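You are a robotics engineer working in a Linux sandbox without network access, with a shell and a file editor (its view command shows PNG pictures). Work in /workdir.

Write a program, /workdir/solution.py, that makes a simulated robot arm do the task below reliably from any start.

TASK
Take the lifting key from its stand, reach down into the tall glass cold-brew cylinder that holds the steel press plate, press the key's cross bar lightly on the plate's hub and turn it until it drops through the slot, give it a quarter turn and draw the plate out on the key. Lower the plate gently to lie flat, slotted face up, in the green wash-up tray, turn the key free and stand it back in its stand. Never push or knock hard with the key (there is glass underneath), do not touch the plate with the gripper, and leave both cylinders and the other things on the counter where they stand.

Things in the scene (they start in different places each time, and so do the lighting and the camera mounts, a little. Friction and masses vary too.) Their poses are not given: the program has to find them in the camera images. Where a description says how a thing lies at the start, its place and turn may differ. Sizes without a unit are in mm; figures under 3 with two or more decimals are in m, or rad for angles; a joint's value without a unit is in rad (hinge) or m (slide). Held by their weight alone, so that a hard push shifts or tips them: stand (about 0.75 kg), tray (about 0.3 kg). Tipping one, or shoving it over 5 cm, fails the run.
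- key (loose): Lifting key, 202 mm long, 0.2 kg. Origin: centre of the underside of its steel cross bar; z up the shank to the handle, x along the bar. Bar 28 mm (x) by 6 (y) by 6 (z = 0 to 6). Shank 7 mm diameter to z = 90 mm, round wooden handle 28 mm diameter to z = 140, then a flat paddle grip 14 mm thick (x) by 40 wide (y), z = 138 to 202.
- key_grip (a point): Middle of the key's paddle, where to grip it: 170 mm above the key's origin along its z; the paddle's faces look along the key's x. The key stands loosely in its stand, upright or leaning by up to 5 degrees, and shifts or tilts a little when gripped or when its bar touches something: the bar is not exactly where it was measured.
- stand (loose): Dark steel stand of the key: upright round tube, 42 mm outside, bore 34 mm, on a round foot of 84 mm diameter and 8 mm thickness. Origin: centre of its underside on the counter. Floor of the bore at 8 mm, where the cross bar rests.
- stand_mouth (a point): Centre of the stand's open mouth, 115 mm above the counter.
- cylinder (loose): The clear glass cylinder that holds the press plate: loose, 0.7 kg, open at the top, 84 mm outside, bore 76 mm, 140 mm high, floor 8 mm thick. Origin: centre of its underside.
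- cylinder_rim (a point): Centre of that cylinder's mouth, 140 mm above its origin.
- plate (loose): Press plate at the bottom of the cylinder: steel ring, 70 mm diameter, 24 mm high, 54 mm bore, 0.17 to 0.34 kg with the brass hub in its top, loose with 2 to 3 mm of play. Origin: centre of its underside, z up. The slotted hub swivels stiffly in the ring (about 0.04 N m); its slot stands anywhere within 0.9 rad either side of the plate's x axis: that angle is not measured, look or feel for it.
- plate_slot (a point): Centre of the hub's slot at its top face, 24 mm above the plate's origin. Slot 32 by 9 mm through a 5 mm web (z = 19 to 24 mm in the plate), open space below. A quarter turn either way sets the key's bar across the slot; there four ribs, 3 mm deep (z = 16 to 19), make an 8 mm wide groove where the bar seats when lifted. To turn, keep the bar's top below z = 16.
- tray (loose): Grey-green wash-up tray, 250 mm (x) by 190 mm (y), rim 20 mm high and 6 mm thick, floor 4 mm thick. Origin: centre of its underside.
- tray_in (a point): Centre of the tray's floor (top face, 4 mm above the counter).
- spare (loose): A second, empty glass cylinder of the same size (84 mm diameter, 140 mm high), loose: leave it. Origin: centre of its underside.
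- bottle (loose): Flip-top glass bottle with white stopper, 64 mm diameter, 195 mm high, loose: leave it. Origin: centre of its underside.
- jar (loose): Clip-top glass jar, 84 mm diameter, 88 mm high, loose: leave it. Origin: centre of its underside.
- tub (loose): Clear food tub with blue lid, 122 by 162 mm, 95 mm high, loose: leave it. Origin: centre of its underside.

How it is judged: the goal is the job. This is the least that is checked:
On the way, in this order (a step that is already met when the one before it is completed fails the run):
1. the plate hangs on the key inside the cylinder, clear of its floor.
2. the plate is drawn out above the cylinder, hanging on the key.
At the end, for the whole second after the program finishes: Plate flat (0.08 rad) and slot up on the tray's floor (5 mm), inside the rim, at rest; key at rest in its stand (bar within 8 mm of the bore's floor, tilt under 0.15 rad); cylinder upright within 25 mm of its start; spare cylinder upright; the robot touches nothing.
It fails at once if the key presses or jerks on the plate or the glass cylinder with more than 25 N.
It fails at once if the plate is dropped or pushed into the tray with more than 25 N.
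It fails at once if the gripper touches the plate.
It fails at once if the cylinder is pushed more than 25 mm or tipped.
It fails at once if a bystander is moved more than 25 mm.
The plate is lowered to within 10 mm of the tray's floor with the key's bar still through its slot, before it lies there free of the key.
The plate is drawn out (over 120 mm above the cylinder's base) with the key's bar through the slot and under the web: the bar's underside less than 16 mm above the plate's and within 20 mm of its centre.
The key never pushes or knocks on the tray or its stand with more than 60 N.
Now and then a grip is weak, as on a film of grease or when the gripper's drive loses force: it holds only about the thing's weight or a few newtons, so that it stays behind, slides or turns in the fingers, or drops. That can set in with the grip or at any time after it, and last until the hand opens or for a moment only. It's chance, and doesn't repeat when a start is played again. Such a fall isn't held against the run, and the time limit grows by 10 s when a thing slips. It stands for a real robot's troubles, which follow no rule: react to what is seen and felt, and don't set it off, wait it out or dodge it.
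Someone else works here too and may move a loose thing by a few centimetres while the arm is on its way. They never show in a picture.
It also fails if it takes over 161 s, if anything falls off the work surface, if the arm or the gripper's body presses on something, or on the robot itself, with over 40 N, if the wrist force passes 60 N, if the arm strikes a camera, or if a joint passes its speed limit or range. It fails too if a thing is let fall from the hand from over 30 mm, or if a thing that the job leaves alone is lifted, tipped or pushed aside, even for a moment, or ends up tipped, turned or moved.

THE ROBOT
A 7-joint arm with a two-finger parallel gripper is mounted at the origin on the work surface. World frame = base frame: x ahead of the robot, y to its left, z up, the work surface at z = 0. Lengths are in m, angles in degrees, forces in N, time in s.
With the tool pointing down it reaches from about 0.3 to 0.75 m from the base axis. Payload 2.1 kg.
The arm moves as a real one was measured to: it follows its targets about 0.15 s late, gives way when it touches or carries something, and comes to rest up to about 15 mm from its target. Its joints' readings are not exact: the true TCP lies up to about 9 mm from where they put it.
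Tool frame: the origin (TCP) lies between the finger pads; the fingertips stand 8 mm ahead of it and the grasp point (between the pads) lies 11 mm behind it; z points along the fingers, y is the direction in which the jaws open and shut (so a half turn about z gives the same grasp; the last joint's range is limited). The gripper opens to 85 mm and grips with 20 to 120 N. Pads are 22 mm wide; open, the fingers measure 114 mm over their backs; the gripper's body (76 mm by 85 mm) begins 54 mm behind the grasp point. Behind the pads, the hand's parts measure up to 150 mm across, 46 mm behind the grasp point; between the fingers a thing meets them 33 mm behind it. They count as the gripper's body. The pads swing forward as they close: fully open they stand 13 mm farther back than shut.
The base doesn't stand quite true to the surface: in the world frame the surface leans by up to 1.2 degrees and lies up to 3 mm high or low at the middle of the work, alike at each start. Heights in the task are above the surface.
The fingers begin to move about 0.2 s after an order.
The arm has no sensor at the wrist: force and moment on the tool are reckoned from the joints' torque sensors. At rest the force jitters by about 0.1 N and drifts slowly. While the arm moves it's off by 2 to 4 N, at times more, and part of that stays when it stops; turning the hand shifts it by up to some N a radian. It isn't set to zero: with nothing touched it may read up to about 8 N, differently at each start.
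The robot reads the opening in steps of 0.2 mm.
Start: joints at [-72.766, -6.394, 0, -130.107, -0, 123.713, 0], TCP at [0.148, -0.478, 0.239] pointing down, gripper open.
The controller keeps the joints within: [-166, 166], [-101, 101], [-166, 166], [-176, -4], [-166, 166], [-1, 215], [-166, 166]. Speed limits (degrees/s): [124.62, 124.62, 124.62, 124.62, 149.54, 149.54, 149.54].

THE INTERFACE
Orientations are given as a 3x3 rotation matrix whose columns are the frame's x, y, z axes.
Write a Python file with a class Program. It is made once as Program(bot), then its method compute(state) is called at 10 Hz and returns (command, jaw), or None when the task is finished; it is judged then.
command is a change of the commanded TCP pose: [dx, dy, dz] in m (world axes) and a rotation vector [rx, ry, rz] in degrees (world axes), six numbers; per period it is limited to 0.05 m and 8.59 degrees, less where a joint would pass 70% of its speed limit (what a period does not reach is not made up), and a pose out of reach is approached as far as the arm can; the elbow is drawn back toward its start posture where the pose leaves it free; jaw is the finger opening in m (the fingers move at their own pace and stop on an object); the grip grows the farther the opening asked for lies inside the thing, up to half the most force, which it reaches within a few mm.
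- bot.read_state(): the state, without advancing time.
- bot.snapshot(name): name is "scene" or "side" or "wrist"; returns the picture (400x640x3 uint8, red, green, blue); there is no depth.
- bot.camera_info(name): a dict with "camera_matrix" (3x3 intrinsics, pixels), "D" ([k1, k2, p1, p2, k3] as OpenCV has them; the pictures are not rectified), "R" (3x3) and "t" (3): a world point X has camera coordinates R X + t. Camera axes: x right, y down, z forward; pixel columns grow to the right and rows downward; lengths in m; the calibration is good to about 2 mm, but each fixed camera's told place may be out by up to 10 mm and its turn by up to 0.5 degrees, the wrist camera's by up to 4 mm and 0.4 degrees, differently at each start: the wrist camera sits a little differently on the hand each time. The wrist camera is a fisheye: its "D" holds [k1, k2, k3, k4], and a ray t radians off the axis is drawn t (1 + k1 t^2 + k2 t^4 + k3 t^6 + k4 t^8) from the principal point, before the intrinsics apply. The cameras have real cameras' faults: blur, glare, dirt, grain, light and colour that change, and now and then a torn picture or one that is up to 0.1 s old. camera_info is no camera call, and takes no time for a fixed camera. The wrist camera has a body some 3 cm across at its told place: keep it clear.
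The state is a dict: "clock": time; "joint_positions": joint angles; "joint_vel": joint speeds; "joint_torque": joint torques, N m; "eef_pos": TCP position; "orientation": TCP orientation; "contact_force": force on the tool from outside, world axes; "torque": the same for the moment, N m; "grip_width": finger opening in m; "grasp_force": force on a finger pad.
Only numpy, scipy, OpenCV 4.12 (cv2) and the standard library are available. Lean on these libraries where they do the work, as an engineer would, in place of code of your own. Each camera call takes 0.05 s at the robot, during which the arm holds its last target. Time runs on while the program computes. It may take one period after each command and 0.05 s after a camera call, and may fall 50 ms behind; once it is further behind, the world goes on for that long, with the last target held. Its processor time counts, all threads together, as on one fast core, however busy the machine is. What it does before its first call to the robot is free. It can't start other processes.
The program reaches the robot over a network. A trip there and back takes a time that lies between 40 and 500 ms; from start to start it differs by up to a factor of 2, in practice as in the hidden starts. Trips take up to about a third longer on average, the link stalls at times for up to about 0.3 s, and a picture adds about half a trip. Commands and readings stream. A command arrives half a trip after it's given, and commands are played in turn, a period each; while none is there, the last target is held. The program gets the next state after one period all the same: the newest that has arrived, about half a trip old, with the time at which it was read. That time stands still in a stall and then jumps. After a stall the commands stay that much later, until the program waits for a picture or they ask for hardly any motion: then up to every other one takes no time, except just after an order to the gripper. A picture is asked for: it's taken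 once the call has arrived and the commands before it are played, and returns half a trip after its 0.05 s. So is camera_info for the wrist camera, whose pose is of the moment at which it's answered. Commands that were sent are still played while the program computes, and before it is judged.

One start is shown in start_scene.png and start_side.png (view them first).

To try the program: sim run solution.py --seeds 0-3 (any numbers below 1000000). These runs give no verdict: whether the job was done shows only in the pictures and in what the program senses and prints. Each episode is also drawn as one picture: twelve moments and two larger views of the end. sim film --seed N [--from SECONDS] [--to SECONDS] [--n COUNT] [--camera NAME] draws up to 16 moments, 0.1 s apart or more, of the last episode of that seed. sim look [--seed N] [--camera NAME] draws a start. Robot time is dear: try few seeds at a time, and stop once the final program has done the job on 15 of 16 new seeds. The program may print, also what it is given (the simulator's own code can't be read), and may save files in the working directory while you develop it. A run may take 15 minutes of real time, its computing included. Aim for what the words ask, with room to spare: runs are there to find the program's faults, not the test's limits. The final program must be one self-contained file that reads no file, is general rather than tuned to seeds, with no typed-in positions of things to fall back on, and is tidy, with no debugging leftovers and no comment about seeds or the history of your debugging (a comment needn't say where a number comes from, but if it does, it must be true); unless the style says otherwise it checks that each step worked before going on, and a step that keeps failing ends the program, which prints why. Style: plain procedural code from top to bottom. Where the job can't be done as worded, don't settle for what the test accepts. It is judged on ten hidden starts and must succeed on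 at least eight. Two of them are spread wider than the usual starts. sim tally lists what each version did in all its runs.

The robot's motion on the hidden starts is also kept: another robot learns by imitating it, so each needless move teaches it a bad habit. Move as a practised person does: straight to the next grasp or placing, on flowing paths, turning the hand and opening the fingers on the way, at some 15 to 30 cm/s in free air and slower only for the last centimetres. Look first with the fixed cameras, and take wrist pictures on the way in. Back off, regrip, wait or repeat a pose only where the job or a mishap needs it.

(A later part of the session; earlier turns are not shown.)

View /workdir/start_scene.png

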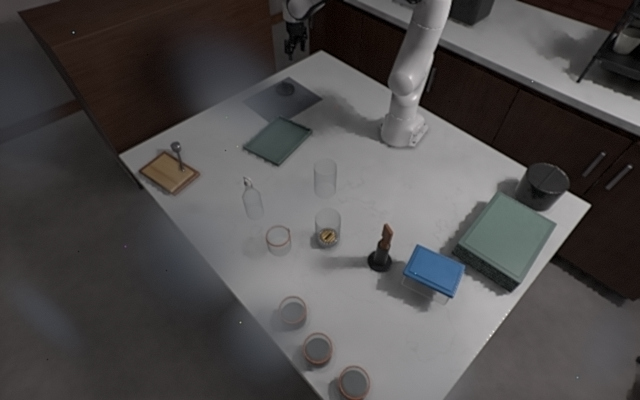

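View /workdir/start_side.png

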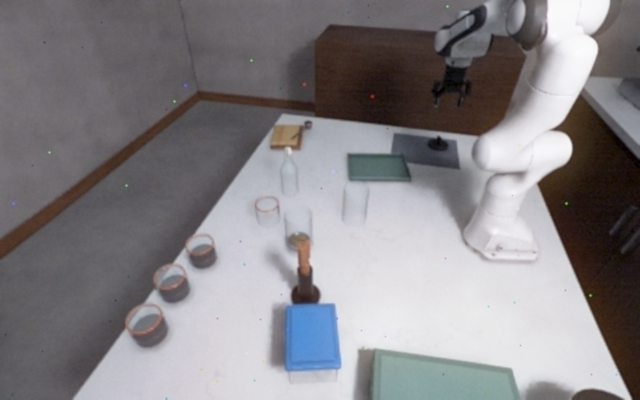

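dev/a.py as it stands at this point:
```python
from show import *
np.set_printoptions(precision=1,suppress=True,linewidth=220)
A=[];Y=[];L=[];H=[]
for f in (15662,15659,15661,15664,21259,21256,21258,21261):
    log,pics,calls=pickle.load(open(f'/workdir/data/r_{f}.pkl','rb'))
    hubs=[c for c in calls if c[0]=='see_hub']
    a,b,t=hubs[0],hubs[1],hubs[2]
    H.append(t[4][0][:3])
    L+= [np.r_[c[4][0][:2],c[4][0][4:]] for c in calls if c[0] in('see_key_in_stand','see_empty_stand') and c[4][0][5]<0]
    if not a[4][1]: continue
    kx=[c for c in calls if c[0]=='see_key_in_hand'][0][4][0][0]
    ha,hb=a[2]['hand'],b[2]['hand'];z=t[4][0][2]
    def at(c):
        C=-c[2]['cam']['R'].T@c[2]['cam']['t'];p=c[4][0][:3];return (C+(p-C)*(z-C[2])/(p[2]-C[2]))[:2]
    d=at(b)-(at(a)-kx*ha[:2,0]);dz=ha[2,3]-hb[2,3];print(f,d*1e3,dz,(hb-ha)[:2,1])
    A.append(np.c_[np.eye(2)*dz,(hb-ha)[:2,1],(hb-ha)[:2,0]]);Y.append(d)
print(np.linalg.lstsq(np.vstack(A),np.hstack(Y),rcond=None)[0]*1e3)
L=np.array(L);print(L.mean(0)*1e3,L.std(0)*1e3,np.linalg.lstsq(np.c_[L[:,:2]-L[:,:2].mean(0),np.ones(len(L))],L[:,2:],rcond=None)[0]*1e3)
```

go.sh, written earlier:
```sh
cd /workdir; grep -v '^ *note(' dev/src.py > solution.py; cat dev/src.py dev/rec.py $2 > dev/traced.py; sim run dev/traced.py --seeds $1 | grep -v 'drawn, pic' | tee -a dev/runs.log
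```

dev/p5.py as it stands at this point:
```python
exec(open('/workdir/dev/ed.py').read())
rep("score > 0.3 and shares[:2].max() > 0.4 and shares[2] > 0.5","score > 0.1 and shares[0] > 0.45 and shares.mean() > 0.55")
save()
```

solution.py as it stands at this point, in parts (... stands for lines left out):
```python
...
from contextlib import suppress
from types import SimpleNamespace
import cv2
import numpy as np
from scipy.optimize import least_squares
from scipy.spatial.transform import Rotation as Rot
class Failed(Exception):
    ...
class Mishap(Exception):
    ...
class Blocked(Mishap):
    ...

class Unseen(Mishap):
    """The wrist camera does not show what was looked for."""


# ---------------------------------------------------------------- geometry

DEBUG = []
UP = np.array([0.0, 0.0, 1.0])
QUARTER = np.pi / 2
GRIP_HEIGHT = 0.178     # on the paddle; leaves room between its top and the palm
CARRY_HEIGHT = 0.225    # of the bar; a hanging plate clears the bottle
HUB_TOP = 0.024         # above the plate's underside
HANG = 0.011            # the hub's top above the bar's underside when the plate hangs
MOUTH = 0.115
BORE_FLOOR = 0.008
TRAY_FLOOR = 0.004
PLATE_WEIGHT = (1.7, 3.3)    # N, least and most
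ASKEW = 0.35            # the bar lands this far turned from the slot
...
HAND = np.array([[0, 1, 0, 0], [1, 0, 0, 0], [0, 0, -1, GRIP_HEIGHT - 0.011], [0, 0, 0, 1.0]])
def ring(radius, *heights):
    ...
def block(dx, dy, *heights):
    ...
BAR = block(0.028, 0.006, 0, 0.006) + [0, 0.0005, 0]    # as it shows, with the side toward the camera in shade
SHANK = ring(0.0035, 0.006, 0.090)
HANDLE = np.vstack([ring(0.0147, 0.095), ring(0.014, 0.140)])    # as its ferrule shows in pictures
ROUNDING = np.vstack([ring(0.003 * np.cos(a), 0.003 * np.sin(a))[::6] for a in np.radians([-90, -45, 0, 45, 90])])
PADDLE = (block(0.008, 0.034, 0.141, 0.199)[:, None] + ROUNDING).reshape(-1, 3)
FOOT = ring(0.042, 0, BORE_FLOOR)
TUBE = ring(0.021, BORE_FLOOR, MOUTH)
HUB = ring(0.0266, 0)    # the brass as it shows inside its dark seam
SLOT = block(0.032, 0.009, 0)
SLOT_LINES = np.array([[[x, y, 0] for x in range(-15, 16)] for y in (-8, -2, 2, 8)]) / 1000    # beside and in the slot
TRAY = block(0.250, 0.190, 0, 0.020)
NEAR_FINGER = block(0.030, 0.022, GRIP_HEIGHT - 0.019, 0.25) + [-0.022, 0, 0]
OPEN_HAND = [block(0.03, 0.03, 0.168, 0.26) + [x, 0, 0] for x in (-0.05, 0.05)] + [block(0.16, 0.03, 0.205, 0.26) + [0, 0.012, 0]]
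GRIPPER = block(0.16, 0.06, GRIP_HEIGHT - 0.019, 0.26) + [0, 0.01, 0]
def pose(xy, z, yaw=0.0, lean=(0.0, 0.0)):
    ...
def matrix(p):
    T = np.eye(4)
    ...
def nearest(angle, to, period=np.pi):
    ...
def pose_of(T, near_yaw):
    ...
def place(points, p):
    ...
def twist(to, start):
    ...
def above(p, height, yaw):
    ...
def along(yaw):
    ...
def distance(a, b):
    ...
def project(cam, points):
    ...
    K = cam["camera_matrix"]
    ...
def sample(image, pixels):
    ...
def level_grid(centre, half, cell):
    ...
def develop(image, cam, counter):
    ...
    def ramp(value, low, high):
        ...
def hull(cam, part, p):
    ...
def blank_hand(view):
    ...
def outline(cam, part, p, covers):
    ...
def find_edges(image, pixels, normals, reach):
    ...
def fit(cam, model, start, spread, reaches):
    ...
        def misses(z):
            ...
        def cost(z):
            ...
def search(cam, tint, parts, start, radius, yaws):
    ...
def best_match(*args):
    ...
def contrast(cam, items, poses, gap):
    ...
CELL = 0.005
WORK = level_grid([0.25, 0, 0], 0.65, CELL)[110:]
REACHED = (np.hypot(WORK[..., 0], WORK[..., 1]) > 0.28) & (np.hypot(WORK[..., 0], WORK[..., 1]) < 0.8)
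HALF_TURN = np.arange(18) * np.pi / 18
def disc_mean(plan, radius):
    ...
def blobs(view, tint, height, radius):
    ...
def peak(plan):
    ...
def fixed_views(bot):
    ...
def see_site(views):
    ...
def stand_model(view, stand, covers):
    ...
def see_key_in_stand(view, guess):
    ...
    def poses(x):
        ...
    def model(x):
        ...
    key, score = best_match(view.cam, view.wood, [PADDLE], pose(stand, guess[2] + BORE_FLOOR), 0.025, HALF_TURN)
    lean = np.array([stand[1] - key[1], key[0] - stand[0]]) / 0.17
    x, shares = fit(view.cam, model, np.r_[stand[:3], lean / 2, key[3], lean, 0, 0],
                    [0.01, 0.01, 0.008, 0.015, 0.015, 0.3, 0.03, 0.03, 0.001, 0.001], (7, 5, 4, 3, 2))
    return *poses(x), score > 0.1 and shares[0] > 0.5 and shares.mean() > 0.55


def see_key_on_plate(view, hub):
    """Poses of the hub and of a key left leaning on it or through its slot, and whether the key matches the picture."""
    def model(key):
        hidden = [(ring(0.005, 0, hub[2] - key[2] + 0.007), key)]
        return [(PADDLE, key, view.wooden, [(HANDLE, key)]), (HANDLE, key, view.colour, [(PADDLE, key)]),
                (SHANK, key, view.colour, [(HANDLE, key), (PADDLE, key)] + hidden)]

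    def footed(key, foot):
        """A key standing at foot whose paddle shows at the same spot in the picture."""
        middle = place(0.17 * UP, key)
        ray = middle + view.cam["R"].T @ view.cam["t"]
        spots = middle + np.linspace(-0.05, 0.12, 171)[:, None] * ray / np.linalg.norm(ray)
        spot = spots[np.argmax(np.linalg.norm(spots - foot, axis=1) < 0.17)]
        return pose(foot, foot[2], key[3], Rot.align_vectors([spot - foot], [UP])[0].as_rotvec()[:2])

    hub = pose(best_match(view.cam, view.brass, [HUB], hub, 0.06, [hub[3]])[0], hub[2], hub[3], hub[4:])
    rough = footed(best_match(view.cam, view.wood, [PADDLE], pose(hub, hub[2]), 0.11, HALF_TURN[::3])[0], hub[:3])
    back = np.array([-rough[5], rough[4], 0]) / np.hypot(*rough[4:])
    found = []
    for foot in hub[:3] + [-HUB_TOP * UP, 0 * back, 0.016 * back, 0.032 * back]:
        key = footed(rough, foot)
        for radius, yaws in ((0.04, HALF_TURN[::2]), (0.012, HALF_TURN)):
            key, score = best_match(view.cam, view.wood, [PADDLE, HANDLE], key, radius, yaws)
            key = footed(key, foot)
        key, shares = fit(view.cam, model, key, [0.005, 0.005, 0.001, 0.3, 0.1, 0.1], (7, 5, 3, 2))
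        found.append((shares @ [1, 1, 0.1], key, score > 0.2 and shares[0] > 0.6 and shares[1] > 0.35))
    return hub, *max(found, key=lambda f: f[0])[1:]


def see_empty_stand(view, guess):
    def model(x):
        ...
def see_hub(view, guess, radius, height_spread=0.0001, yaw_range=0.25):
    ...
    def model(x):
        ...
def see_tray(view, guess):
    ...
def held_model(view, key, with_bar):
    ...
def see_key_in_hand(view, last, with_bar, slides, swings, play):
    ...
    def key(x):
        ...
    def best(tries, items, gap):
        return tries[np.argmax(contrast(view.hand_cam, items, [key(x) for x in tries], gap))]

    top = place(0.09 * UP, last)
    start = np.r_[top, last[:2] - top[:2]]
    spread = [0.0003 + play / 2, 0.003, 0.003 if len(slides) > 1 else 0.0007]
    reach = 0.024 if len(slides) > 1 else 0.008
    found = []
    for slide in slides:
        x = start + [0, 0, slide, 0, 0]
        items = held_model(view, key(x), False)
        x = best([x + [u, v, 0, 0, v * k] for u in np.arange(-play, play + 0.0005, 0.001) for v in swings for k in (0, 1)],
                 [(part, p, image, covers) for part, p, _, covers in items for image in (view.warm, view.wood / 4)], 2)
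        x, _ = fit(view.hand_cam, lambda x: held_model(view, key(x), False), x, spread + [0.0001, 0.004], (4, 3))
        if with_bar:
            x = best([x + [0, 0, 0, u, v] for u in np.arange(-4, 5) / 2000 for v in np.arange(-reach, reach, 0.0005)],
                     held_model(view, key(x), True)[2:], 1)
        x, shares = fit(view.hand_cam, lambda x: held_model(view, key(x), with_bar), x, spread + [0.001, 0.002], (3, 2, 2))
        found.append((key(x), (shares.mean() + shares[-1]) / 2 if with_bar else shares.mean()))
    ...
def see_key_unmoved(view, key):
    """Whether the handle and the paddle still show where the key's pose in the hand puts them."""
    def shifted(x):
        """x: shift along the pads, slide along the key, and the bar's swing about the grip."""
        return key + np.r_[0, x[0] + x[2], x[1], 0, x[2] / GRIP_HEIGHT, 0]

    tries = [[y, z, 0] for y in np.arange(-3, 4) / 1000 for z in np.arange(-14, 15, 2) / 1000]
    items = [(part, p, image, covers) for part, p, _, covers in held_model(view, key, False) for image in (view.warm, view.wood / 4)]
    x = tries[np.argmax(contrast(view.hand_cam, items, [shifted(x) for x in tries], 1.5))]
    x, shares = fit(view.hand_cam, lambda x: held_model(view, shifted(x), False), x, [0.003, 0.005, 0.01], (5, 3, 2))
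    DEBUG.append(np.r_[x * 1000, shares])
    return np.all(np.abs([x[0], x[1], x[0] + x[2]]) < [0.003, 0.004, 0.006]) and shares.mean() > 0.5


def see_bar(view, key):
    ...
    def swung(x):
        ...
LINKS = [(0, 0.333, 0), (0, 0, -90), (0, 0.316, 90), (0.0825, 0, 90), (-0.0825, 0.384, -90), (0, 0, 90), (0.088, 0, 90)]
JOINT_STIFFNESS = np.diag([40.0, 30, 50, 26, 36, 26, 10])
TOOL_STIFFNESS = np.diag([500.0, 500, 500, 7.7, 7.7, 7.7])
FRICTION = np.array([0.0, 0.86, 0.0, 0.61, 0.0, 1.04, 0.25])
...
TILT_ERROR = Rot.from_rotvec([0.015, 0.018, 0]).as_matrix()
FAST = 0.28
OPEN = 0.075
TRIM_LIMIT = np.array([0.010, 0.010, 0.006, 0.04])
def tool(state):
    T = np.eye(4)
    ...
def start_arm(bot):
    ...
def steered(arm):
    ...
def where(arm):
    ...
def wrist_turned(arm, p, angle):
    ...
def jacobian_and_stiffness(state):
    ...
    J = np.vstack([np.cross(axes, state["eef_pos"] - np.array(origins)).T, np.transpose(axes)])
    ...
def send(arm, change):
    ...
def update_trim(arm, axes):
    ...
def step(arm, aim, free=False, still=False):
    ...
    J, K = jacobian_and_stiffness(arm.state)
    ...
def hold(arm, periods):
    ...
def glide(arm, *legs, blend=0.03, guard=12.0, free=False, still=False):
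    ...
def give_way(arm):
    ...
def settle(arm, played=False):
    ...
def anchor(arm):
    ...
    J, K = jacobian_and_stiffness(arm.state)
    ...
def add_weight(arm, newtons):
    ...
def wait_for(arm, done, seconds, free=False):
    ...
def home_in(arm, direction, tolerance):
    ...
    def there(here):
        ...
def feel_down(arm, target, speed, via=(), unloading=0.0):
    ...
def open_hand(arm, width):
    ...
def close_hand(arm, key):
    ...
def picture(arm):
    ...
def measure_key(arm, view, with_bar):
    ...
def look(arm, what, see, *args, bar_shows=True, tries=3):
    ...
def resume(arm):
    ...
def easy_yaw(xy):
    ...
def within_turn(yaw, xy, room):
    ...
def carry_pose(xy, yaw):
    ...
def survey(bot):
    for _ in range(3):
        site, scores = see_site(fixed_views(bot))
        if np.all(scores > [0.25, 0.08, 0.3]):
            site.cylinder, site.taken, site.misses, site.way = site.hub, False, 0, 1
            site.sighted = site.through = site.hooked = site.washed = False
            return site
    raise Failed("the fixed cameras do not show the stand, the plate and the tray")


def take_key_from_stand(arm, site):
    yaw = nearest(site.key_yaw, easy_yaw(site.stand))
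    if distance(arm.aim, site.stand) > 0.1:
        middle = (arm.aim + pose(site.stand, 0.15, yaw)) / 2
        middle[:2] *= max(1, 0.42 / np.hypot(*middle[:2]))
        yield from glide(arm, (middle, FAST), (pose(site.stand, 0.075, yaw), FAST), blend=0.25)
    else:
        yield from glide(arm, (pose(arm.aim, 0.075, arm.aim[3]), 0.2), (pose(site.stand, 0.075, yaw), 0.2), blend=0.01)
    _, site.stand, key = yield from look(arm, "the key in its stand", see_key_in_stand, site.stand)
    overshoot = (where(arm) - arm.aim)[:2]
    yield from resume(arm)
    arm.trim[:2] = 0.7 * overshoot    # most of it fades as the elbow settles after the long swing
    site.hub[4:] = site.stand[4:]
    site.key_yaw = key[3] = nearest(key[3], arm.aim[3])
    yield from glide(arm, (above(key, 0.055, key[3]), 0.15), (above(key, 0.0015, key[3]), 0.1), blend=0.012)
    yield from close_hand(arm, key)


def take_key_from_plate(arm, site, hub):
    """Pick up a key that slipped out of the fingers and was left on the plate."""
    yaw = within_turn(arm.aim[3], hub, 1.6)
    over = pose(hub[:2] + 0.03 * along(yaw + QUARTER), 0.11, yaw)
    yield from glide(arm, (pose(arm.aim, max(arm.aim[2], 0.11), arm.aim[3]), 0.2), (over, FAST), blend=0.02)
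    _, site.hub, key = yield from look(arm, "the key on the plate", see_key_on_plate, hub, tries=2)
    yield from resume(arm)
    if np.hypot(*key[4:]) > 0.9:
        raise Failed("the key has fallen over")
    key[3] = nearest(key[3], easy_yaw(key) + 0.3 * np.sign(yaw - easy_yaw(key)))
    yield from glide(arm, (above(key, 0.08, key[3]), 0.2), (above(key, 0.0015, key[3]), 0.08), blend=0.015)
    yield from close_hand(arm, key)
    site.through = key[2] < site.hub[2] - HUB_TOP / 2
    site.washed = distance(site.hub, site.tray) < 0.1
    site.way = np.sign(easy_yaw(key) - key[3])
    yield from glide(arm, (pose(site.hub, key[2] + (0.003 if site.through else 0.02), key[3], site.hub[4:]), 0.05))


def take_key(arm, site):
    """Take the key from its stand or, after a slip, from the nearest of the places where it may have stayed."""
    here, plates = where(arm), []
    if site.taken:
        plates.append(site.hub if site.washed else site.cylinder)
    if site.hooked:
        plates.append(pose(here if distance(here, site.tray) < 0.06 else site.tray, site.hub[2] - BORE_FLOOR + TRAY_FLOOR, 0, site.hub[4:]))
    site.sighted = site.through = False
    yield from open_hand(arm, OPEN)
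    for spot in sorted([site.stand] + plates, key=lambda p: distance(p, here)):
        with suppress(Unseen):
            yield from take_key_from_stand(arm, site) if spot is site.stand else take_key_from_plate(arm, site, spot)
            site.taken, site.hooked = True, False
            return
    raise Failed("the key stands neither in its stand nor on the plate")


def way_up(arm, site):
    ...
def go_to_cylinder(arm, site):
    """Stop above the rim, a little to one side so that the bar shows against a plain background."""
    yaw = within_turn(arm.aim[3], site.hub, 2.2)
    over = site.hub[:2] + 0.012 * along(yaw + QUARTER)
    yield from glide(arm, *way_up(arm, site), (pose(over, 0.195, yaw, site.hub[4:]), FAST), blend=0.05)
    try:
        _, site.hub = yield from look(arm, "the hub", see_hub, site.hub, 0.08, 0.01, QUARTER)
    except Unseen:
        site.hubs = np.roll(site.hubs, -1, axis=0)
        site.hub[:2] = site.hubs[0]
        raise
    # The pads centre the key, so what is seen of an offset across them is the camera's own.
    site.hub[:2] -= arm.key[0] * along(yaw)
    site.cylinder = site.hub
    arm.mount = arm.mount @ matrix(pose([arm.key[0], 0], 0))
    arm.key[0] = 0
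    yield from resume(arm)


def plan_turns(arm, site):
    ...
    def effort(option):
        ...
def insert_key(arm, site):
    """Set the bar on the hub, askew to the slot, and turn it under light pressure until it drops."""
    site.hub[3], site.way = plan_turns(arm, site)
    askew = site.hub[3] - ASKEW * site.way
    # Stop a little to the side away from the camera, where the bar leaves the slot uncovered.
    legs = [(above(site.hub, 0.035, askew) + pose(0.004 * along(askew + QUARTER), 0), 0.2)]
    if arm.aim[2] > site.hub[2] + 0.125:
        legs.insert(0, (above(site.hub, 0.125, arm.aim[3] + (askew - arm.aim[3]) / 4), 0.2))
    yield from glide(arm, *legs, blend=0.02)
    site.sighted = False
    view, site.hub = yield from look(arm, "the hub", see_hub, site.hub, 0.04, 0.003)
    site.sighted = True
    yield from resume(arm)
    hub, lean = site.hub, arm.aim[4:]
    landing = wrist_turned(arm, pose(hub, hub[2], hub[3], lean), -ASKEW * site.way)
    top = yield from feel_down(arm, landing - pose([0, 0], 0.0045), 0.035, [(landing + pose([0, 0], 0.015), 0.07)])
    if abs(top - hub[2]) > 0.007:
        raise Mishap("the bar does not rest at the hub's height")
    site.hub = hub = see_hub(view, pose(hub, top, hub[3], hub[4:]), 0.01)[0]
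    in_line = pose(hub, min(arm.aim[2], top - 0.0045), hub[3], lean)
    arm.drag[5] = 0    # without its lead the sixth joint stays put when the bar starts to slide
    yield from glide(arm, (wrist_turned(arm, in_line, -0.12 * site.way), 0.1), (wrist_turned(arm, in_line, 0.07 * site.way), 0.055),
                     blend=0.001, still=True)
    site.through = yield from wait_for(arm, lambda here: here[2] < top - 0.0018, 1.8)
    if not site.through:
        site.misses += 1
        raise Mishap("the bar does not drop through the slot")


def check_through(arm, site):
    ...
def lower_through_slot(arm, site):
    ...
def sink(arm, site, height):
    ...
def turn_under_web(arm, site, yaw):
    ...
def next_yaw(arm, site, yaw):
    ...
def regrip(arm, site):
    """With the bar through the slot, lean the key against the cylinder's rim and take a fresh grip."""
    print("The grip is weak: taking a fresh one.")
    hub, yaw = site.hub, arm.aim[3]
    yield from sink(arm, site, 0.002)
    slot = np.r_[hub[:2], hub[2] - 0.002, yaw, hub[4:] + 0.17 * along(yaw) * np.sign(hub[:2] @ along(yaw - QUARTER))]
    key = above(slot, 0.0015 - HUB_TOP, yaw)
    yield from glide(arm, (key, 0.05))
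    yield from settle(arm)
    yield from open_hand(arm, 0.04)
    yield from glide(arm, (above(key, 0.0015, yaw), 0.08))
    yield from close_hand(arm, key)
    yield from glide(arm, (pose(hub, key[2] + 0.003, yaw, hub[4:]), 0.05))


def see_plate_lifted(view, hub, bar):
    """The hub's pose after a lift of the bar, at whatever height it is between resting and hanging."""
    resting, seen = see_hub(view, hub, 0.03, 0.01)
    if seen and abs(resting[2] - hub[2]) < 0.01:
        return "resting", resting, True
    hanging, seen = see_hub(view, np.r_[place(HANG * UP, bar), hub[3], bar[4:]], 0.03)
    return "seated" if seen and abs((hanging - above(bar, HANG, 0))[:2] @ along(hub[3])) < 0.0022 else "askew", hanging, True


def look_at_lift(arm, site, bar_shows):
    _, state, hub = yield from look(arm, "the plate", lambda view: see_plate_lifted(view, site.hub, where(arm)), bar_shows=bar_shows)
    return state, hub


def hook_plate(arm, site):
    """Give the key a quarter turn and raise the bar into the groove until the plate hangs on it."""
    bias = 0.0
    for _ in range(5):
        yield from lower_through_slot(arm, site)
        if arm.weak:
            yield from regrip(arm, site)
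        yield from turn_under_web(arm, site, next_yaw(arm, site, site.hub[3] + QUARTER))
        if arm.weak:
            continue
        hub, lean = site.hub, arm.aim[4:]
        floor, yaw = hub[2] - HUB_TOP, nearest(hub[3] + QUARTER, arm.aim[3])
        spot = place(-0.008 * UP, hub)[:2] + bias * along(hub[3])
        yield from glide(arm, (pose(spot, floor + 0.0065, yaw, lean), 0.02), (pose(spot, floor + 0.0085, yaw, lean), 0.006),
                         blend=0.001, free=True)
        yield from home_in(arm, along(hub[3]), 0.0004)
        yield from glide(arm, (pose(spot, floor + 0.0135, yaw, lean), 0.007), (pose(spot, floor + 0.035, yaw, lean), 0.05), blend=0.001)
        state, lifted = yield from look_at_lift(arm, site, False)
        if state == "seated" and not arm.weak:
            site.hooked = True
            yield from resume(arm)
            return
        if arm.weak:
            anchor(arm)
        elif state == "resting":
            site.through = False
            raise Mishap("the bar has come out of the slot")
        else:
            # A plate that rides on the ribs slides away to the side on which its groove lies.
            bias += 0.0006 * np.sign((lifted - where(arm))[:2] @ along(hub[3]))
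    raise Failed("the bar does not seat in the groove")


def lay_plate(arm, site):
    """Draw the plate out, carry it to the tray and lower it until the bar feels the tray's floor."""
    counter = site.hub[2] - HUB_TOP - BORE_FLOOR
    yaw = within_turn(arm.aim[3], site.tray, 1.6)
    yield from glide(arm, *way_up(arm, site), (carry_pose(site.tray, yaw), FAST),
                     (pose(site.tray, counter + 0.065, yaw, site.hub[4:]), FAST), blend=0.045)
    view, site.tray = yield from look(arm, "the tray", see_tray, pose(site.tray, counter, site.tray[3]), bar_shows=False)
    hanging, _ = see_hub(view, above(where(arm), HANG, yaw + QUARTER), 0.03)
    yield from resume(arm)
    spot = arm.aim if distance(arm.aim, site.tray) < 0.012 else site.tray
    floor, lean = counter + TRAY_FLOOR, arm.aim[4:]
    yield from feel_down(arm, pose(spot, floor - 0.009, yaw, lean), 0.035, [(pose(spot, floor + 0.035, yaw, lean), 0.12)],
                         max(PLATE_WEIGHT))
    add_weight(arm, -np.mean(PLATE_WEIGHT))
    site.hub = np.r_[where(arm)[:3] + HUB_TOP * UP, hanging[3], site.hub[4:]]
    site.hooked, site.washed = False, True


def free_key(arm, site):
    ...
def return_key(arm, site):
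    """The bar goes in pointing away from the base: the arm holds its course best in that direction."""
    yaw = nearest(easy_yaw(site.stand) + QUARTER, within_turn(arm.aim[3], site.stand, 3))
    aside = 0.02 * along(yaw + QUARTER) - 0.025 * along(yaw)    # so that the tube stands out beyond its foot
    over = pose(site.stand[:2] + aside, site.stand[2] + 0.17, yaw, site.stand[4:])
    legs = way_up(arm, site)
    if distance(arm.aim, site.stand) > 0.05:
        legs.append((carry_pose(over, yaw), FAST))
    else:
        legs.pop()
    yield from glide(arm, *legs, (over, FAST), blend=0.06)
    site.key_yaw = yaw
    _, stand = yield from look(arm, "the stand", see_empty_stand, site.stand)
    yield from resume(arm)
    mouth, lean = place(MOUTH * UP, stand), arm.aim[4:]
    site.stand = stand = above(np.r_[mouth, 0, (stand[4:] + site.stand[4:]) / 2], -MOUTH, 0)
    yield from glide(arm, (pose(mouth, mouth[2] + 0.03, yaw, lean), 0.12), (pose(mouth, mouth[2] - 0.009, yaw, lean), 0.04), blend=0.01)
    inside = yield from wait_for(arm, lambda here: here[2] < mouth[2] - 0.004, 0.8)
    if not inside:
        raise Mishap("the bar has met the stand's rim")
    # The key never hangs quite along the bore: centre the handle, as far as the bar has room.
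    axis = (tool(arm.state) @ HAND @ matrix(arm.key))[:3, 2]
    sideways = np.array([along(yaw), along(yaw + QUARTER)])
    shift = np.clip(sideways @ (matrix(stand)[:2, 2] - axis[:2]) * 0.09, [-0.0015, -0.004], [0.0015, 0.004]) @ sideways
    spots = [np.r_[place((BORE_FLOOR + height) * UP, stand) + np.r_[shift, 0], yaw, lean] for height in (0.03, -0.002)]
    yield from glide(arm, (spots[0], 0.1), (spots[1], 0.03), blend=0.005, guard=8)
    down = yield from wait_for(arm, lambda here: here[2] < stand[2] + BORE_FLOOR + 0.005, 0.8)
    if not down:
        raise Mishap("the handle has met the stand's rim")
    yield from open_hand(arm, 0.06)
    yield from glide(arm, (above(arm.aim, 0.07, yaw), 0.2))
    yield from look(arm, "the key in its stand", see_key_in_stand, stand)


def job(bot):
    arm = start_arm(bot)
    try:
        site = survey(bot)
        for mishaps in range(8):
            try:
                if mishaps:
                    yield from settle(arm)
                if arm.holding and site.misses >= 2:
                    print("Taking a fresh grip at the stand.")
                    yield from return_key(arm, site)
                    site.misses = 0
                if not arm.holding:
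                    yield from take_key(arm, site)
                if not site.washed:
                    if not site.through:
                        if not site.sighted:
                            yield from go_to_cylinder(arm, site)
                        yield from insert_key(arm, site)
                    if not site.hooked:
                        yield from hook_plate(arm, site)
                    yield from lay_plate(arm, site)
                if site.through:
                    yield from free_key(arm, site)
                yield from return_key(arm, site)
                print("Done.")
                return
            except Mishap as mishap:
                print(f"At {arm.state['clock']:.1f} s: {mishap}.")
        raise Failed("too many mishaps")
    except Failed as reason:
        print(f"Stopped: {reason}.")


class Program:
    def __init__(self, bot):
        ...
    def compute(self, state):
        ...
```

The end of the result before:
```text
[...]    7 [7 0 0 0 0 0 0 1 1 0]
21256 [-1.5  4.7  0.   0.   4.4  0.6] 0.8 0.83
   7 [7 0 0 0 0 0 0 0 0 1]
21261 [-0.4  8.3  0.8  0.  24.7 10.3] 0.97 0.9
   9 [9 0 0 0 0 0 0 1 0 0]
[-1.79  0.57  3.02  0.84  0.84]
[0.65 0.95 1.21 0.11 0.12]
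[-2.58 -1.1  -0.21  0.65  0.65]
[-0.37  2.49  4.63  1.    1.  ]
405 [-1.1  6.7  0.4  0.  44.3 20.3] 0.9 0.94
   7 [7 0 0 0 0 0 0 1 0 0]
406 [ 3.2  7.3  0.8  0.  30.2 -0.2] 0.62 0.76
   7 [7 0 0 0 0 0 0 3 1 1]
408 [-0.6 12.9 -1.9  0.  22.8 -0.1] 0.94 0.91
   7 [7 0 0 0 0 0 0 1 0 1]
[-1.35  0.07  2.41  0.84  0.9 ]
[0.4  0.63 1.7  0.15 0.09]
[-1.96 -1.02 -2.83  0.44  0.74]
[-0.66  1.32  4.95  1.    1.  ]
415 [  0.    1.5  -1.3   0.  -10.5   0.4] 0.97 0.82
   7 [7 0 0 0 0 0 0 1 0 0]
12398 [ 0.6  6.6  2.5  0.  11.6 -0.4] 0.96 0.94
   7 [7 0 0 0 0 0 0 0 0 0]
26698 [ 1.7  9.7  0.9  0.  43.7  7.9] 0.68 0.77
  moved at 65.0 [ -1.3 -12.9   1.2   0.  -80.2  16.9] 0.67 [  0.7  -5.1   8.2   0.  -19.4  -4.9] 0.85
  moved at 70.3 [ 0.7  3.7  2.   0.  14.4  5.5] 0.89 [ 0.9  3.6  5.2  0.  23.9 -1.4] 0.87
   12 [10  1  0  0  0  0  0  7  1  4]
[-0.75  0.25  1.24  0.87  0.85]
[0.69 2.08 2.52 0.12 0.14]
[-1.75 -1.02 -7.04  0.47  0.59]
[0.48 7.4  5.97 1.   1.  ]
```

```bash
cd /workdir && cat > dev/p14.py <<'E'
exec(open('/workdir/dev/ed.py').read())
rep("    DEBUG.append(np.r_[x * 1000, shares])\n","")
rep("DEBUG = []\n","")
rep("np.abs([x[0], x[1], x[0] + x[2]]) < [0.003, 0.004, 0.006]","np.abs([x[1], x[0] + x[2] / 2, x[0] + x[2]]) < [0.004, 0.0028, 0.006]")
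rep("(shares.mean() + shares[-1]) / 2 if with_bar else shares.mean()","shares.mean() * (min(1, shares[-1] / 0.45) if with_bar else 1)")
rep("def see_plate_lifted(view, hub, bar):","def see_plate_lifted(view, hub, bar, play):")
rep("@ along(hub[3])) < 0.0022 else","@ along(hub[3])) < play else")
func('look_at_lift','''
def look_at_lift(arm, site, bar_shows, play=0.0022):
    _, state, hub = yield from look(arm, "the plate", lambda view: see_plate_lifted(view, site.hub, where(arm), play), bar_shows=bar_shows)
    return state, hub
''')
rep('''    for _ in range(5):
        yield from lower''','''    for attempt in range(5):
        yield from lower''')
rep("look_at_lift(arm, site, False)","look_at_lift(arm, site, False, 0.0022 + 0.001 * attempt)")
rep("def see_key_on_plate(view, hub):","def see_key_on_plate(view, hub, through):")
rep("for foot in hub[:3] + [-HUB_TOP * UP, 0 * back, 0.016 * back, 0.032 * back]:","for foot in hub[:3] + ([-HUB_TOP * UP] if through else [0 * back, 0.016 * back, 0.032 * back]):")
rep("of a key left leaning on it or through its slot, and","of a key left leaning through its slot or else on top of it, and")
rep("see_key_on_plate, hub, tries=2)","see_key_on_plate, hub, site.through, tries=2)")
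rep("    site.through = key[2] < site.hub[2] - HUB_TOP / 2\n","")
rep("    site.sighted = site.through = False\n","    site.sighted = False\n")
rep("shares[0] > 0.6 and shares[1] > 0.35","shares[0] > 0.55 and shares[1] > 0.25")
save()
E
python3 dev/p14.py; sed -n '/^def take_key_from_plate/,/^def way_up/p' dev/src.py
```

```text
def take_key_from_plate(arm, site, hub):
    """Pick up a key that slipped out of the fingers and was left on the plate."""
    yaw = within_turn(arm.aim[3], hub, 1.6)
    over = pose(hub[:2] + 0.03 * along(yaw + QUARTER), 0.11, yaw)
    yield from glide(arm, (pose(arm.aim, max(arm.aim[2], 0.11), arm.aim[3]), 0.2), (over, FAST), blend=0.02)
    _, site.hub, key = yield from look(arm, "the key on the plate", see_key_on_plate, hub, site.through, tries=2)
    yield from resume(arm)
    if np.hypot(*key[4:]) > 0.9:
        raise Failed("the key has fallen over")
    key[3] = nearest(key[3], easy_yaw(key) + 0.3 * np.sign(yaw - easy_yaw(key)))
    yield from glide(arm, (above(key, 0.08, key[3]), 0.2), (above(key, 0.0015, key[3]), 0.08), blend=0.015)
    yield from close_hand(arm, key)
    site.washed = distance(site.hub, site.tray) < 0.1
    site.way = np.sign(easy_yaw(key) - key[3])
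    yield from glide(arm, (pose(site.hub, key[2] + (0.003 if site.through else 0.02), key[3], site.hub[4:]), 0.05))


def take_key(arm, site):
    """Take the key from its stand or, after a slip, from the nearest of the places where it may have stayed."""
    here, plates = where(arm), []
    if site.taken:
        plates.append(site.hub if site.washed else site.cylinder)
    if site.hooked:
        plates.append(pose(here if distance(here, site.tray) < 0.06 else site.tray, site.hub[2] - BORE_FLOOR + TRAY_FLOOR, 0, site.hub[4:]))
    site.sighted = False
    yield from open_hand(arm, OPEN)
    for spot in sorted([site.stand] + plates, key=lambda p: distance(p, here)):
        with suppress(Unseen):
            yield from take_key_from_stand(arm, site) if spot is site.stand else take_key_from_plate(arm, site, spot)
            site.taken, site.hooked = True, False
            return
    raise Failed("the key stands neither in its stand nor on the plate")


def way_up(arm, site):
```

```bash
cd /workdir && cat > dev/p15.py <<'E'
exec(open('/workdir/dev/ed.py').read())
rep("np.sign(hub[:2] @ along(yaw - QUARTER))]","np.sign(hub[:2] @ along(yaw + QUARTER))]")
rep("sorted([site.stand] + plates,","sorted(plates if site.through else [site.stand] + plates,")
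rep('''    raise Failed("the key stands neither in its stand nor on the plate")''','''    site.searches += 1
    raise (Failed if site.searches > 2 else Unseen)("the key stands neither in its stand nor on the plate")''')
rep("site.cylinder, site.taken, site.misses, site.way = site.hub, False, 0, 1","site.cylinder, site.way, site.misses, site.searches, site.nudge = site.hub, 1, 0, 0, np.zeros(6)")
rep("site.sighted = site.through = site.hooked = site.washed = False","site.taken = site.sighted = site.through = site.hooked = site.washed = False")
rep('''    if distance(arm.aim, site.stand) > 0.1:
''','''    over = pose(site.stand, 0.075, yaw) + site.nudge
    if distance(arm.aim, site.stand) > 0.1:
''')
rep("(pose(site.stand, 0.075, yaw), FAST), blend=0.25)","(over, FAST), blend=0.25)")
rep("(pose(site.stand, 0.075, yaw), 0.2), blend=0.01)","(over, 0.2), blend=0.01)")
rep("(pose(over, 0.195, yaw, site.hub[4:]), FAST)","(pose(over, 0.195, yaw, site.hub[4:]) + site.nudge, FAST)")
rep("(pose(site.tray, counter + 0.065, yaw, site.hub[4:]), FAST)","(pose(site.tray, counter + 0.065, yaw, site.hub[4:]) + site.nudge, FAST)")
rep("yaw, site.stand[4:])\n    legs = way_up","yaw, site.stand[4:]) + site.nudge\n    legs = way_up")
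rep('''                print(f"At {arm.state['clock']:.1f} s: {mishap}.")
''','''                print(f"At {arm.state['clock']:.1f} s: {mishap}.")
                # What did not show is looked at from a little to one side next time.
                site.nudge = isinstance(mishap, Unseen) * pose(0.015 * along(2.4 * mishaps), 0, 0.3 * (-1) ** mishaps)
''')
save()
E
python3 dev/p15.py
cat > dev/inj2.py <<'E'

_lal=look_at_lift
def look_at_lift(arm,*a,_n=[0]):
    r=yield from _lal(arm,*a)
    _n[0]+=1
    if _n[0]==1: arm.weak=True
    return r
E
bash dev/go.sh 13,14,16,17 dev/inj2.py
```

```text
seed 13: ran (102.86 s, 4.97 s of it while the program computed)
  peaks (forces smoothed over 0.04 s; joint_speed as a share of its limit): {'wrist_N': 10.44, 'joint_speed': 0.42}; upsets: ['tray was moved 32 mm at 75.7 s']
  printed:
    /workdir/data/r_26189.pkl
    7.4 the key in its stand [586.3 170.4   1.9   0.   -3.3 -12.9] [586.9 167.    9.9 583.5 -25.1 -14.4] True err [ 3.9  4.8 -2.7 -6.9 20.7 -8.5]
    10.6 grip [ -1.3   1.3  -0.1 -14.3  -6.5  13.2] 0.013 57.596
    13.9 in hand [-4.3  7.6  0.3  0.  25.9 19.2] 0.823
    13.9 the hub [470.2  37.6  29.  754.   -3.3 -12.9] True err [-17.4   6.9   1.3  -0.7 -16.9   5.2]
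    19.0 in hand [ 1.8  8.5 -0.3  0.  40.9 -0.1] 0.914
    19.0 slid? [ 1.3  9.6 -6.   0.  29.2  9.9] 0.955
    19.0 the hub [  471.     40.4    30.  -2403.4    -3.3   -12.9] True err [ -1.6  -1.4  -2.8   2.4 -22.5  -0.9]
    21.8 feel [-0.1  4.   6.2 -9.3 15.8  0.4] 8.416
    23.6 dropped True [  -2.4   -0.6    3.2 -101.2   18.4    8. ] 0.953 0.002
    27.7 the slot [  472.4    41.2    31.8 -2364.5    -3.3   -12.9] True err [ 2.   0.8 -2.6  2.6 22.7 11.7]
    27.9 miss along/across 0.745 0.032 -88.253
    31.4 homed [-1.8 -0.7  1.2  1.4 -0.1 -4.3]
    33.7 the plate seated [  473.9    41.7    49.9 -2345.     -5.2   -11.9] True err [ 3.5 -0.3 -3.9  2.2 -2.8 -9. ]
    33.8 in key frame [-2.  -0.8 11.   0.   0.   0. ]
    The grip is weak: taking a fresh one.
    39.6 grip [ 0.6 -2.2  1.6 -1.3 -1.1  0. ] 0.013 58.372
    42.1 in hand [ 2.   4.4 -1.1  0.  60.1 -0.9] 0.944
    42.1 the slot [  470.1    44.1    31.8 -2341.6    -3.3   -12.9] True err [  2.6   5.3  -0.4 -10.4  54.1 -11.8]
    42.3 miss along/across 5.112 -1.942 -88.086
    45.9 homed [ 0.  -0.9  0.2  4.3 -2.1 -5.4]
    48.2 the plate askew [  482.1    52.6    52.6 -2340.3    48.7   -30.9] True err [ 1.6 -0.  -1.2 -4.1 -2.1 -6.2]
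    48.3 in key frame [ 1.3 14.  10.2  0.   0.   0. ]
    51.6 the slot [  471.8    44.1    31.8 -2431.4    -3.3   -12.9] True err [ 5.3  1.   2.3 -2.  -2.6 -9.4]
    51.8 miss along/across 3.426 -1.625 -95.028
    54.2 homed [ 0.5  0.  -0.8 -4.3 -2.9  4.9]
    56.5 the plate askew [  481.5    53.9    53.2 -2473.     45.5   -26.8] True err [-0.9  0.1 -0.6 -3.9 -2.7  7.2]
    56.7 in key frame [-0.7 14.2 10.3  0.   0.   0. ]
    60.0 the slot [  471.8    43.4    31.8 -2426.8    -3.3   -12.9] True err [ 4.5  0.6  1.7  5.4 -2.8  2. ]
    60.1 miss along/across 4.15 -1.965 -90.046
    62.2 homed [ 0.3  0.2  0.3  0.8 -0.2  3.3]
    64.4 the plate askew [  481.6    54.2    52.8 -2461.5    45.2   -26.8] True err [-1.2  0.3 -0.9  1.3 -0.1  5.3]
    64.7 in key frame [-1.  14.4 10.3  0.   0.   0. ]
    68.0 the slot [  471.8    42.7    31.8 -2410.3    -3.3   -12.9] True err [ 4.3  0.4  1.4 -1.   0.1  0.2]
    68.2 miss along/across 4.001 -2.049 -88.997
    70.1 homed [ 0.6 -0.1  0.   0.6  0.3  3.2]
    72.4 the plate seated [  469.3    41.9    52.6 -2415.7    45.9   -26.2] True err [-1.7 -0.1 -1.2  1.   0.4  5.8]
    72.5 in key frame [-0.3 -2.4 11.1  0.   0.   0. ]
    76.6 the tray [ 583.9 -219.3   -0.2  347.3    0.     0. ] True err [ -8.7  -6.4  -1.4   9.8 -16.8   0.8]
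    76.7 hanging [  -3.5   -1.8   11.  1609.5    0.     0. ]
    79.2 feel [ 2.1 -0.6 10.2  1.4  0.8  2.6] 12.298
    83.0 in hand [ 1.7 -2.2 -0.8  0.  27.2 -0.7] 0.656
    83.0 slid? [ 2.  -1.7 -0.1  0.  32.5 -3.2] 0.665
    83.0 the slot [ 578.6 -221.6   29.   782.1   -3.3  -12.9] True err [-5.   3.1  0.9  2.2 18.3 34.5]
    83.6 miss along/across -5.11 -1.72 179.986
    86.9 homed [ 0.5  0.8  0.3 -0.2 20.3 -4.9]
    89.0 in hand [ 1.5  0.6 -0.9  0.  40.3  1.1] 0.831
    89.0 slid? [  0.6  -3.9  -7.2   0.  -39.2  14.3] 0.717
    89.0 the plate resting [ 578.3 -223.1   29.3  725.5   -3.3  -12.9] True err [  1.1  -1.1   1.5   4.1  11.6 -19.7]
    94.0 bar [-0.4 -0.1  0.   0.  -0.4  2.8] 1.0
    94.0 the stand [587.6 169.4   1.7   0.   10.4 -22. ] True err [-7.  -2.7 -3.6 -3.3 -4.3  2.8]
    96.2 mouth True [  0.3  -3.2   3.8   1.2 -11.6   0.3] 0.184
    98.6 floor True [ 1.4  1.   5.2 -1.  -9.8 -2.8] 3.525
    101.2 the key in its stand [587.1 170.5   1.9   0.   -9.1 -14.7] [589.1 166.8   9.9 252.9 -48.8 -43.5] True err [ 3.3 -2.   3.4  4.3 -7.7 -3.5]
    Done.
seed 14: ran (90.29 s, 3.09 s of it while the program computed)
  peaks (forces smoothed over 0.04 s; joint_speed as a share of its limit): {'wrist_N': 7.77, 'joint_speed': 0.41}
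  printed:
    /workdir/data/r_26190.pkl
    8.0 the key in its stand [609.3 122.1   3.    0.   -1.3 -18.5] [ 608.4  119.1   11.  2767.5  -18.8  -16.1] True err [  6.    3.8  -3.1  -4.2  17.9 -15.5]
    11.0 grip [-3.8  1.4  0.3 -1.5 -3.2 20.3] 0.013 58.542
    14.4 in hand [  0.7   6.1  -0.9   0.   12.1 -10. ] 0.882
    14.4 the hub [  560.    237.9    29.8 -1019.1    -1.3   -18.5] True err [-3.6 11.9 -0.4 -5.7 -6.8  5. ]
    17.1 bar [-0.6  0.7  0.   0.   4.5  4. ] 0.929
    17.1 the hub [  559.3   239.9    31.1 -1045.7    -1.3   -18.5] True err [-1.2 -2.4 -1.5  0.9 -7.8 -0.7]
    19.0 feel [-0.5  0.1  7.3 -0.5  1.6 -1.4] 5.32
    20.4 dropped True [ -2.   -1.4   2.6 184.2  -7.    3.5] 0.097 0.003
    24.4 the slot [  561.6   236.1    33.8 -1041.9    -1.3   -18.5] True err [  0.5  -1.1  -0.    1.5 -18.8  -5.3]
    24.5 miss along/across 3.087 1.086 90.019
    26.4 homed [ 0.5  0.7 -0.1 -3.7  2.2  0.8]
    28.8 the plate seated [  559.2   236.1    53.2 -1043.4   -19.3   -15.5] True err [-2.   0.6 -2.6 -0.3  8.6  9. ]
    28.9 in key frame [ 0.8  0.5 11.   0.   0.   0. ]
    The grip is weak: taking a fresh one.
    35.0 grip [ 0.7  2.1  2.4 -0.5  0.8 -1.6] 0.013 58.298
    37.6 in hand [-0.8  2.2 -2.1  0.  34.8 -4.2] 0.877
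    37.6 the slot [  562.1   237.     33.9 -1105.7    -1.3   -18.5] True err [  1.2  -1.2   2.5  26.1 -34.8 -12.7]
    37.8 miss along/across -2.214 0.293 84.85
    39.8 homed [  0.5   0.5  -1.1 -17.9  -1.1   3.5]
    42.2 the plate askew [  566.    222.4    52.9 -1146.8   -40.2   -23.1] True err [-0.7 -0.8 -2.9 10.3 -4.1  8.1]
    42.3 in key frame [ 2.3 14.9 10.3  0.   0.   0. ]
    45.9 the slot [  563.7   238.1    33.9 -1117.4    -1.3   -18.5] True err [ 2.4  1.5  1.8 -2.9 -1.1  4.1]
    46.1 miss along/across -0.005 -0.86 89.498
    47.3 homed [ 0.7  0.1 -1.1  3.3 -1.   1.6]
    49.7 the plate askew [  571.    223.     53.4 -1125.2   -41.4   -21.3] True err [ 0.5 -1.  -2.5 -1.4 -4.3  5.8]
    49.8 in key frame [ 0.3 15.5 10.3  0.   0.   0. ]
    53.4 the slot [  565.2   240.3    33.9 -1132.1    -1.3   -18.5] True err [ 2.6  1.7  1.4 -1.6  0.4  0.6]
    53.6 miss along/across -0.943 -0.896 89.247
    54.9 homed [ 0.7  0.3 -0.8  3.1 -1.5  2.3]
    57.3 the plate seated [  564.6   240.1    54.3 -1117.4   -40.3   -22.5] True err [ 0.5 -1.  -1.6 -1.3 -3.5  4. ]
    57.5 in key frame [ 0.7 -1.9 11.1  0.   0.   0. ]
    62.9 the tray [ 388.6 -371.     1.9 2908.5    0.     0. ] True err [ -4.    3.8   1.7  13.6  -6.7 -17.7]
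    63.0 hanging [  -1.4    3.    11.  1593.6    0.     0. ]
    65.8 feel [ 2.1 -2.6 -0.   0.2 -0.5  5.6] 5.41
    66.7 feel [ 2.6 -2.7  3.8 -1.3  1.1  2.9] 10.253
    70.4 the slot [  386.8  -364.9    20.7 -1135.6    -1.3   -18.5] True err [ 1.8  1.1 -0.3 -7.1 23.  -5.8]
    70.6 miss along/across -9.481 -2.34 -1.827
    72.9 homed [ 0.8 -0.7  1.  -2.  -1.3 -2.1]
    75.1 bar [ -0.3  -1.9   0.    0.  -12.7   1.9] 0.964
    75.1 the plate resting [  383.2  -365.9    22.7 -1150.9    -1.3   -18.5] True err [-1.8  1.4  1.8  0.3 -4.2  3.9]
    80.3 bar [-0.3 -1.   0.   0.  -6.7  2.3] 0.893
    80.3 the stand [611.6 122.2   3.3   0.   15.  -24.1] True err [-8.2 -1.9 -4.3 -7.3  0.1  0.2]
    82.6 mouth True [-1.5 -0.1  2.3 -0.5  1.   7.1] -1.509
    85.2 floor True [ 0.7  0.   6.9  5.  -3.7  4. ] 0.339
    88.5 the key in its stand [610.8 122.5   1.5   0.   -3.2 -18.3] [613.1 114.7   9.5 190.5 -71.8 -37. ] True err [  3.7  -2.6   6.1   1.  -10.2  -3.9]
    Done.
seed 16: ran (100.53 s, 3.33 s of it while the program computed)
  peaks (forces smoothed over 0.04 s; joint_speed as a share of its limit): {'wrist_N': 10.42, 'joint_speed': 0.42}; upsets: ['tray was moved 20 mm at 75.0 s']
  printed:
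    /workdir/data/r_26194.pkl
    8.1 the key in its stand [502.4 212.7   0.5   0.    9.3 -12. ] [502.1 212.    8.5   3.    9.8 -11.6] True err [ 1.1  3.8 -3.3 -8.8 18.8 -1.4]
    11.0 grip [-2.   0.4  0.4 -0.6 -6.3  9.3] 0.013 58.218
    14.4 in hand [0.8 0.1 0.3 0.  4.3 1. ] 0.822
    14.4 the hub [ 472.6   73.1   29.1 1439.3    9.3  -12. ] True err [ -7.1   0.3   2.   -1.5 -19.5  -2.4]
    17.7 bar [-0.2 -0.1  0.   0.  -0.6  1.6] 0.857
    17.7 the hub [  475.3    72.4    31.3 -1720.8     9.3   -12. ] True err [  1.4  -1.2  -1.9   5.2 -10.    1.7]
    19.7 feel [ 0.   0.7  4.4 -2.7  2.9 -1. ] 4.954
    21.2 dropped True [ -1.8   0.2   1.6 155.9   2.4   5. ] 0.473 -0.0
    25.3 the slot [  473.8    68.1    31.2 -1654.      9.3   -12. ] True err [ 0.1  0.6 -0.  -0.6  3.8 11.3]
    25.5 miss along/across 5.013 -1.242 94.038
    27.4 homed [ 1.2  0.2 -0.9 -1.5  0.9 -5. ]
    29.8 the plate seated [  472.4    67.7    51.7 -1673.6     2.     -0.7] True err [-1.1 -0.8 -1.4  2.5 -1.1 -1.7]
    29.9 in key frame [ 0.3 -0.3 11.   0.   0.   0. ]
    The grip is weak: taking a fresh one.
    36.4 grip [ 1.   0.1  3.1 -0.2  3.  -1.8] 0.013 58.257
    39.1 in hand [  0.4   4.1  -2.9   0.  -40.   -1.1] 0.835
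    39.1 the slot [  473.4    66.9    31.2 -1676.9     9.3   -12. ] True err [ -2.8  -3.8   1.9 -19.5  38.    2.5]
    39.3 miss along/across -2.79 2.077 89.807
    41.9 homed [ 0.  -0.1  0.1  7.5 -0.6 11.5]
    44.4 the plate askew [  470.6    51.7    52.2 -1874.7    46.9     2.1] True err [ 0.   0.3 -0.9 -1.  -0.4 11.5]
    44.5 in key frame [ 1.2 15.3 11.7  0.   0.   0. ]
    48.2 the slot [  475.9    66.2    31.2 -1690.9     9.3   -12. ] True err [ 3.   0.7  1.8 -1.9  0.3  7.8]
    48.4 miss along/across 1.487 -0.268 89.307
    50.2 homed [ 0.1  0.4 -0.5  2.4 -0.1  4.6]
    52.6 the plate askew [  470.1    50.7    51.1 -1891.9    47.7     7.8] True err [-1.5 -0.3 -2.1 -1.3  0.1  9.4]
    52.7 in key frame [ 2.7 14.6 11.6  0.   0.   0. ]
    56.3 the slot [  476.2    66.     31.2 -1881.8     9.3   -12. ] True err [ 1.4  1.   0.1  1.3 -0.1  6.1]
    56.5 miss along/across 1.491 -0.725 78.984
    59.6 homed [-0.3  0.2 -1.1 -4.2 -0.9  4.3]
    62.0 the plate askew [  472.8    55.6    51.8 -1813.4    47.6    10.2] True err [-0.3 -0.4 -1.4 -5.4  0.   5.8]
    62.1 in key frame [ 0.1  8.9 11.4  0.   0.   0. ]
    65.7 the slot [  478.1    65.6    31.2 -1812.2     9.3   -12. ] True err [ 2.3  0.7  1.5  4.8  0.  -2.9]
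    65.9 miss along/across 1.129 -0.102 93.716
    68.6 homed [0.4 0.3 0.4 9.3 0.5 3.8]
    71.1 the plate seated [  477.9    65.6    52.2 -1842.     49.3     4.1] True err [ -0.2   0.2  -1.  -14.7   1.7   2.6]
    71.2 in key frame [ 0.2 -2.  10.9  0.   0.   0. ]
    75.8 the tray [ 526.7 -331.3   -0.8  -72.4    0.     0. ] True err [ -8.9  -5.9  -1.2   8.7 -20.4   3.8]
    76.0 hanging [   0.4    2.3   11.  1581.7    0.     0. ]
    78.6 feel [ 1.6 -0.2  8.2 10.1  3.5  3.8] 12.607
    82.5 the slot [  531.2  -327.3    26.4 -1835.      9.3   -12. ] True err [  3.1  -1.8   0.2 -10.5  21.2 -10.1]
    82.7 miss along/across -5.861 -1.739 -1.002
    83.9 homed [-0.8 -0.7  0.1  5.1 -2.  -1.3]
    86.0 bar [ -1.1  -3.1   0.    0.  -20.5   7.1] 0.931
    86.0 the plate resting [  527.4  -326.7    27.7 -1832.1     9.3   -12. ] True err [-4.9  0.3  2.3  5.3 -2.7 24.9]
    91.1 bar [ 0.3  0.2  0.   0.   1.1 -1.8] 0.966
    91.1 the stand [510.4 204.3   0.3   0.    6.3 -22.2] True err [ 1.1  2.6 -3.  -2.8  0.5  0.5]
    93.4 mouth True [  0.3  -0.8   3.6 -15.6  -7.6   5.8] 1.804
    95.7 floor True [-0.3  0.1  6.   5.  -1.5  8.1] 0.022
    98.7 the key in its stand [509.9 205.3   0.6   0.   15.5 -17.9] [507.8 213.6   8.6 405.4  91.4   1.8] True err [  6.5  -1.9   1.3   2.8 -12.   -7.6]
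    Done.
seed 17: ran (76.41 s, 3.06 s of it while the program computed)
  peaks (forces smoothed over 0.04 s; joint_speed as a share of its limit): {'wrist_N': 4.81, 'joint_speed': 0.42}
  printed:
    /workdir/data/r_26195.pkl
    8.8 the key in its stand [528.2 278.4   1.8   0.   16.7 -27.3] [525.1 275.9   9.8  68.3   0.8  -4.8] True err [  7.6   6.   -4.1  -5.2  24.7 -18.3]
    12.1 grip [ -0.4  -4.    1.2 -14.4 -15.9  20.7] 0.013 59.068
    15.4 in hand [ 2.1  5.9 -1.4  0.  14.3 -6. ] 0.876
    15.4 the hub [490.8 160.5  36.7 542.2  16.7 -27.3] True err [ -4.    4.3   0.9  -6.3 -26.3  -1.3]
    18.6 bar [-0.3  0.7  0.   0.   4.9  2.1] 0.821
    18.6 the hub [491.6 159.3  37.5 546.   16.7 -27.3] True err [-0.4 -1.1 -2.1 -2.  -1.2  6.8]
    20.7 feel [-0.6  1.3  0.2  2.2  1.2  1.3] -1.528
    21.8 feel [ 0.2  0.3  2.5 -0.4  2.1 -0.2] 1.483
    23.4 dropped True [ -2.1  -0.4   2.2 134.6   1.3   4.4] -0.721 -0.006
    27.6 the slot [489.9 162.3  31.5 483.6  16.7 -27.3] True err [ 2.8  2.2  0.7 -1.   4.2  3.1]
    27.8 miss along/across -3.95 1.425 86.284
    29.7 homed [ 0.5 -1.1  0.9 -2.8  1.8 -6.1]
    32.1 the plate seated [487.6 162.   52.3 498.   19.1 -18.5] True err [-0.6 -1.  -1.2 -3.2 -0.5 -1.2]
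    32.2 in key frame [-1.6 -1.2 11.   0.   0.   0. ]
    The grip is weak: taking a fresh one.
    38.4 grip [ 1.   0.6  3.1 -0.5  0.5  7.9] 0.013 58.272
    40.9 in hand [-2.6  0.7 -1.8  0.  44.9  7.8] 0.801
    40.9 the slot [485.7 166.8  31.5 453.3  16.7 -27.3] True err [ -1.    7.1  -0.8  -3.8  31.6 -11.9]
    41.1 miss along/across -4.05 -0.894 88.476
    42.5 homed [-0.2  1.  -0.6  4.2  0.6 -3.5]
    45.0 the plate askew [498.6 171.8  52.9 465.6  48.8 -42.7] True err [ 1.6 -0.3 -0.6 -2.5  0.4 -3.6]
    45.1 in key frame [-0.1 12.9 10.2  0.   0.   0. ]
    48.7 the slot [487.  166.1  31.5 403.4  16.7 -27.3] True err [ 6.3  0.8  3.1  2.3  0.6 -6.6]
    48.9 miss along/across -5.185 0.51 87.01
    52.7 homed [ 0.5  0.2  0.6 -1.6 -3.7  8.6]
    55.2 the plate askew [497.9 171.4  52.2 423.   47.1 -41.2] True err [-1.   0.1 -1.3 -0.9 -1.8  4.6]
    55.3 in key frame [-0.4 12.7 10.3  0.   0.   0. ]
    58.7 the slot [487.5 166.2  31.5 412.1  16.7 -27.3] True err [ 6.   2.   2.7  4.7 -1.1 -0. ]
    59.0 miss along/across -5.781 0.509 90.226
    62.4 homed [ 0.5  0.1  0.5  0.  -2.   7.1]
    64.9 the plate askew [499.4 171.7  52.4 415.8  46.9 -40.4] True err [-1.1 -0.  -1.1  0.7 -0.9  5.4]
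    65.0 in key frame [-0.1 13.3 10.3  0.   0.   0. ]
    68.6 the slot [487.6 166.   31.5 406.8  16.7 -27.3] True err [ 6.8  2.2  2.7  0.6 -0.2  0.1]
    68.8 miss along/across -7.07 0.46 89.662
    72.2 homed [ 0.3  0.2  0.6 -0.5 -1.9  5.9]
    74.8 the plate askew [499.6 171.5  52.2 400.7  46.3 -39.8] True err [-1.6 -0.1 -1.3  0.2 -1.3  5.9]
    74.8 in key frame [-0.1 13.2 10.3  0.   0.   0. ]
    Stopped: the bar does not seat in the groove.
4 run
```

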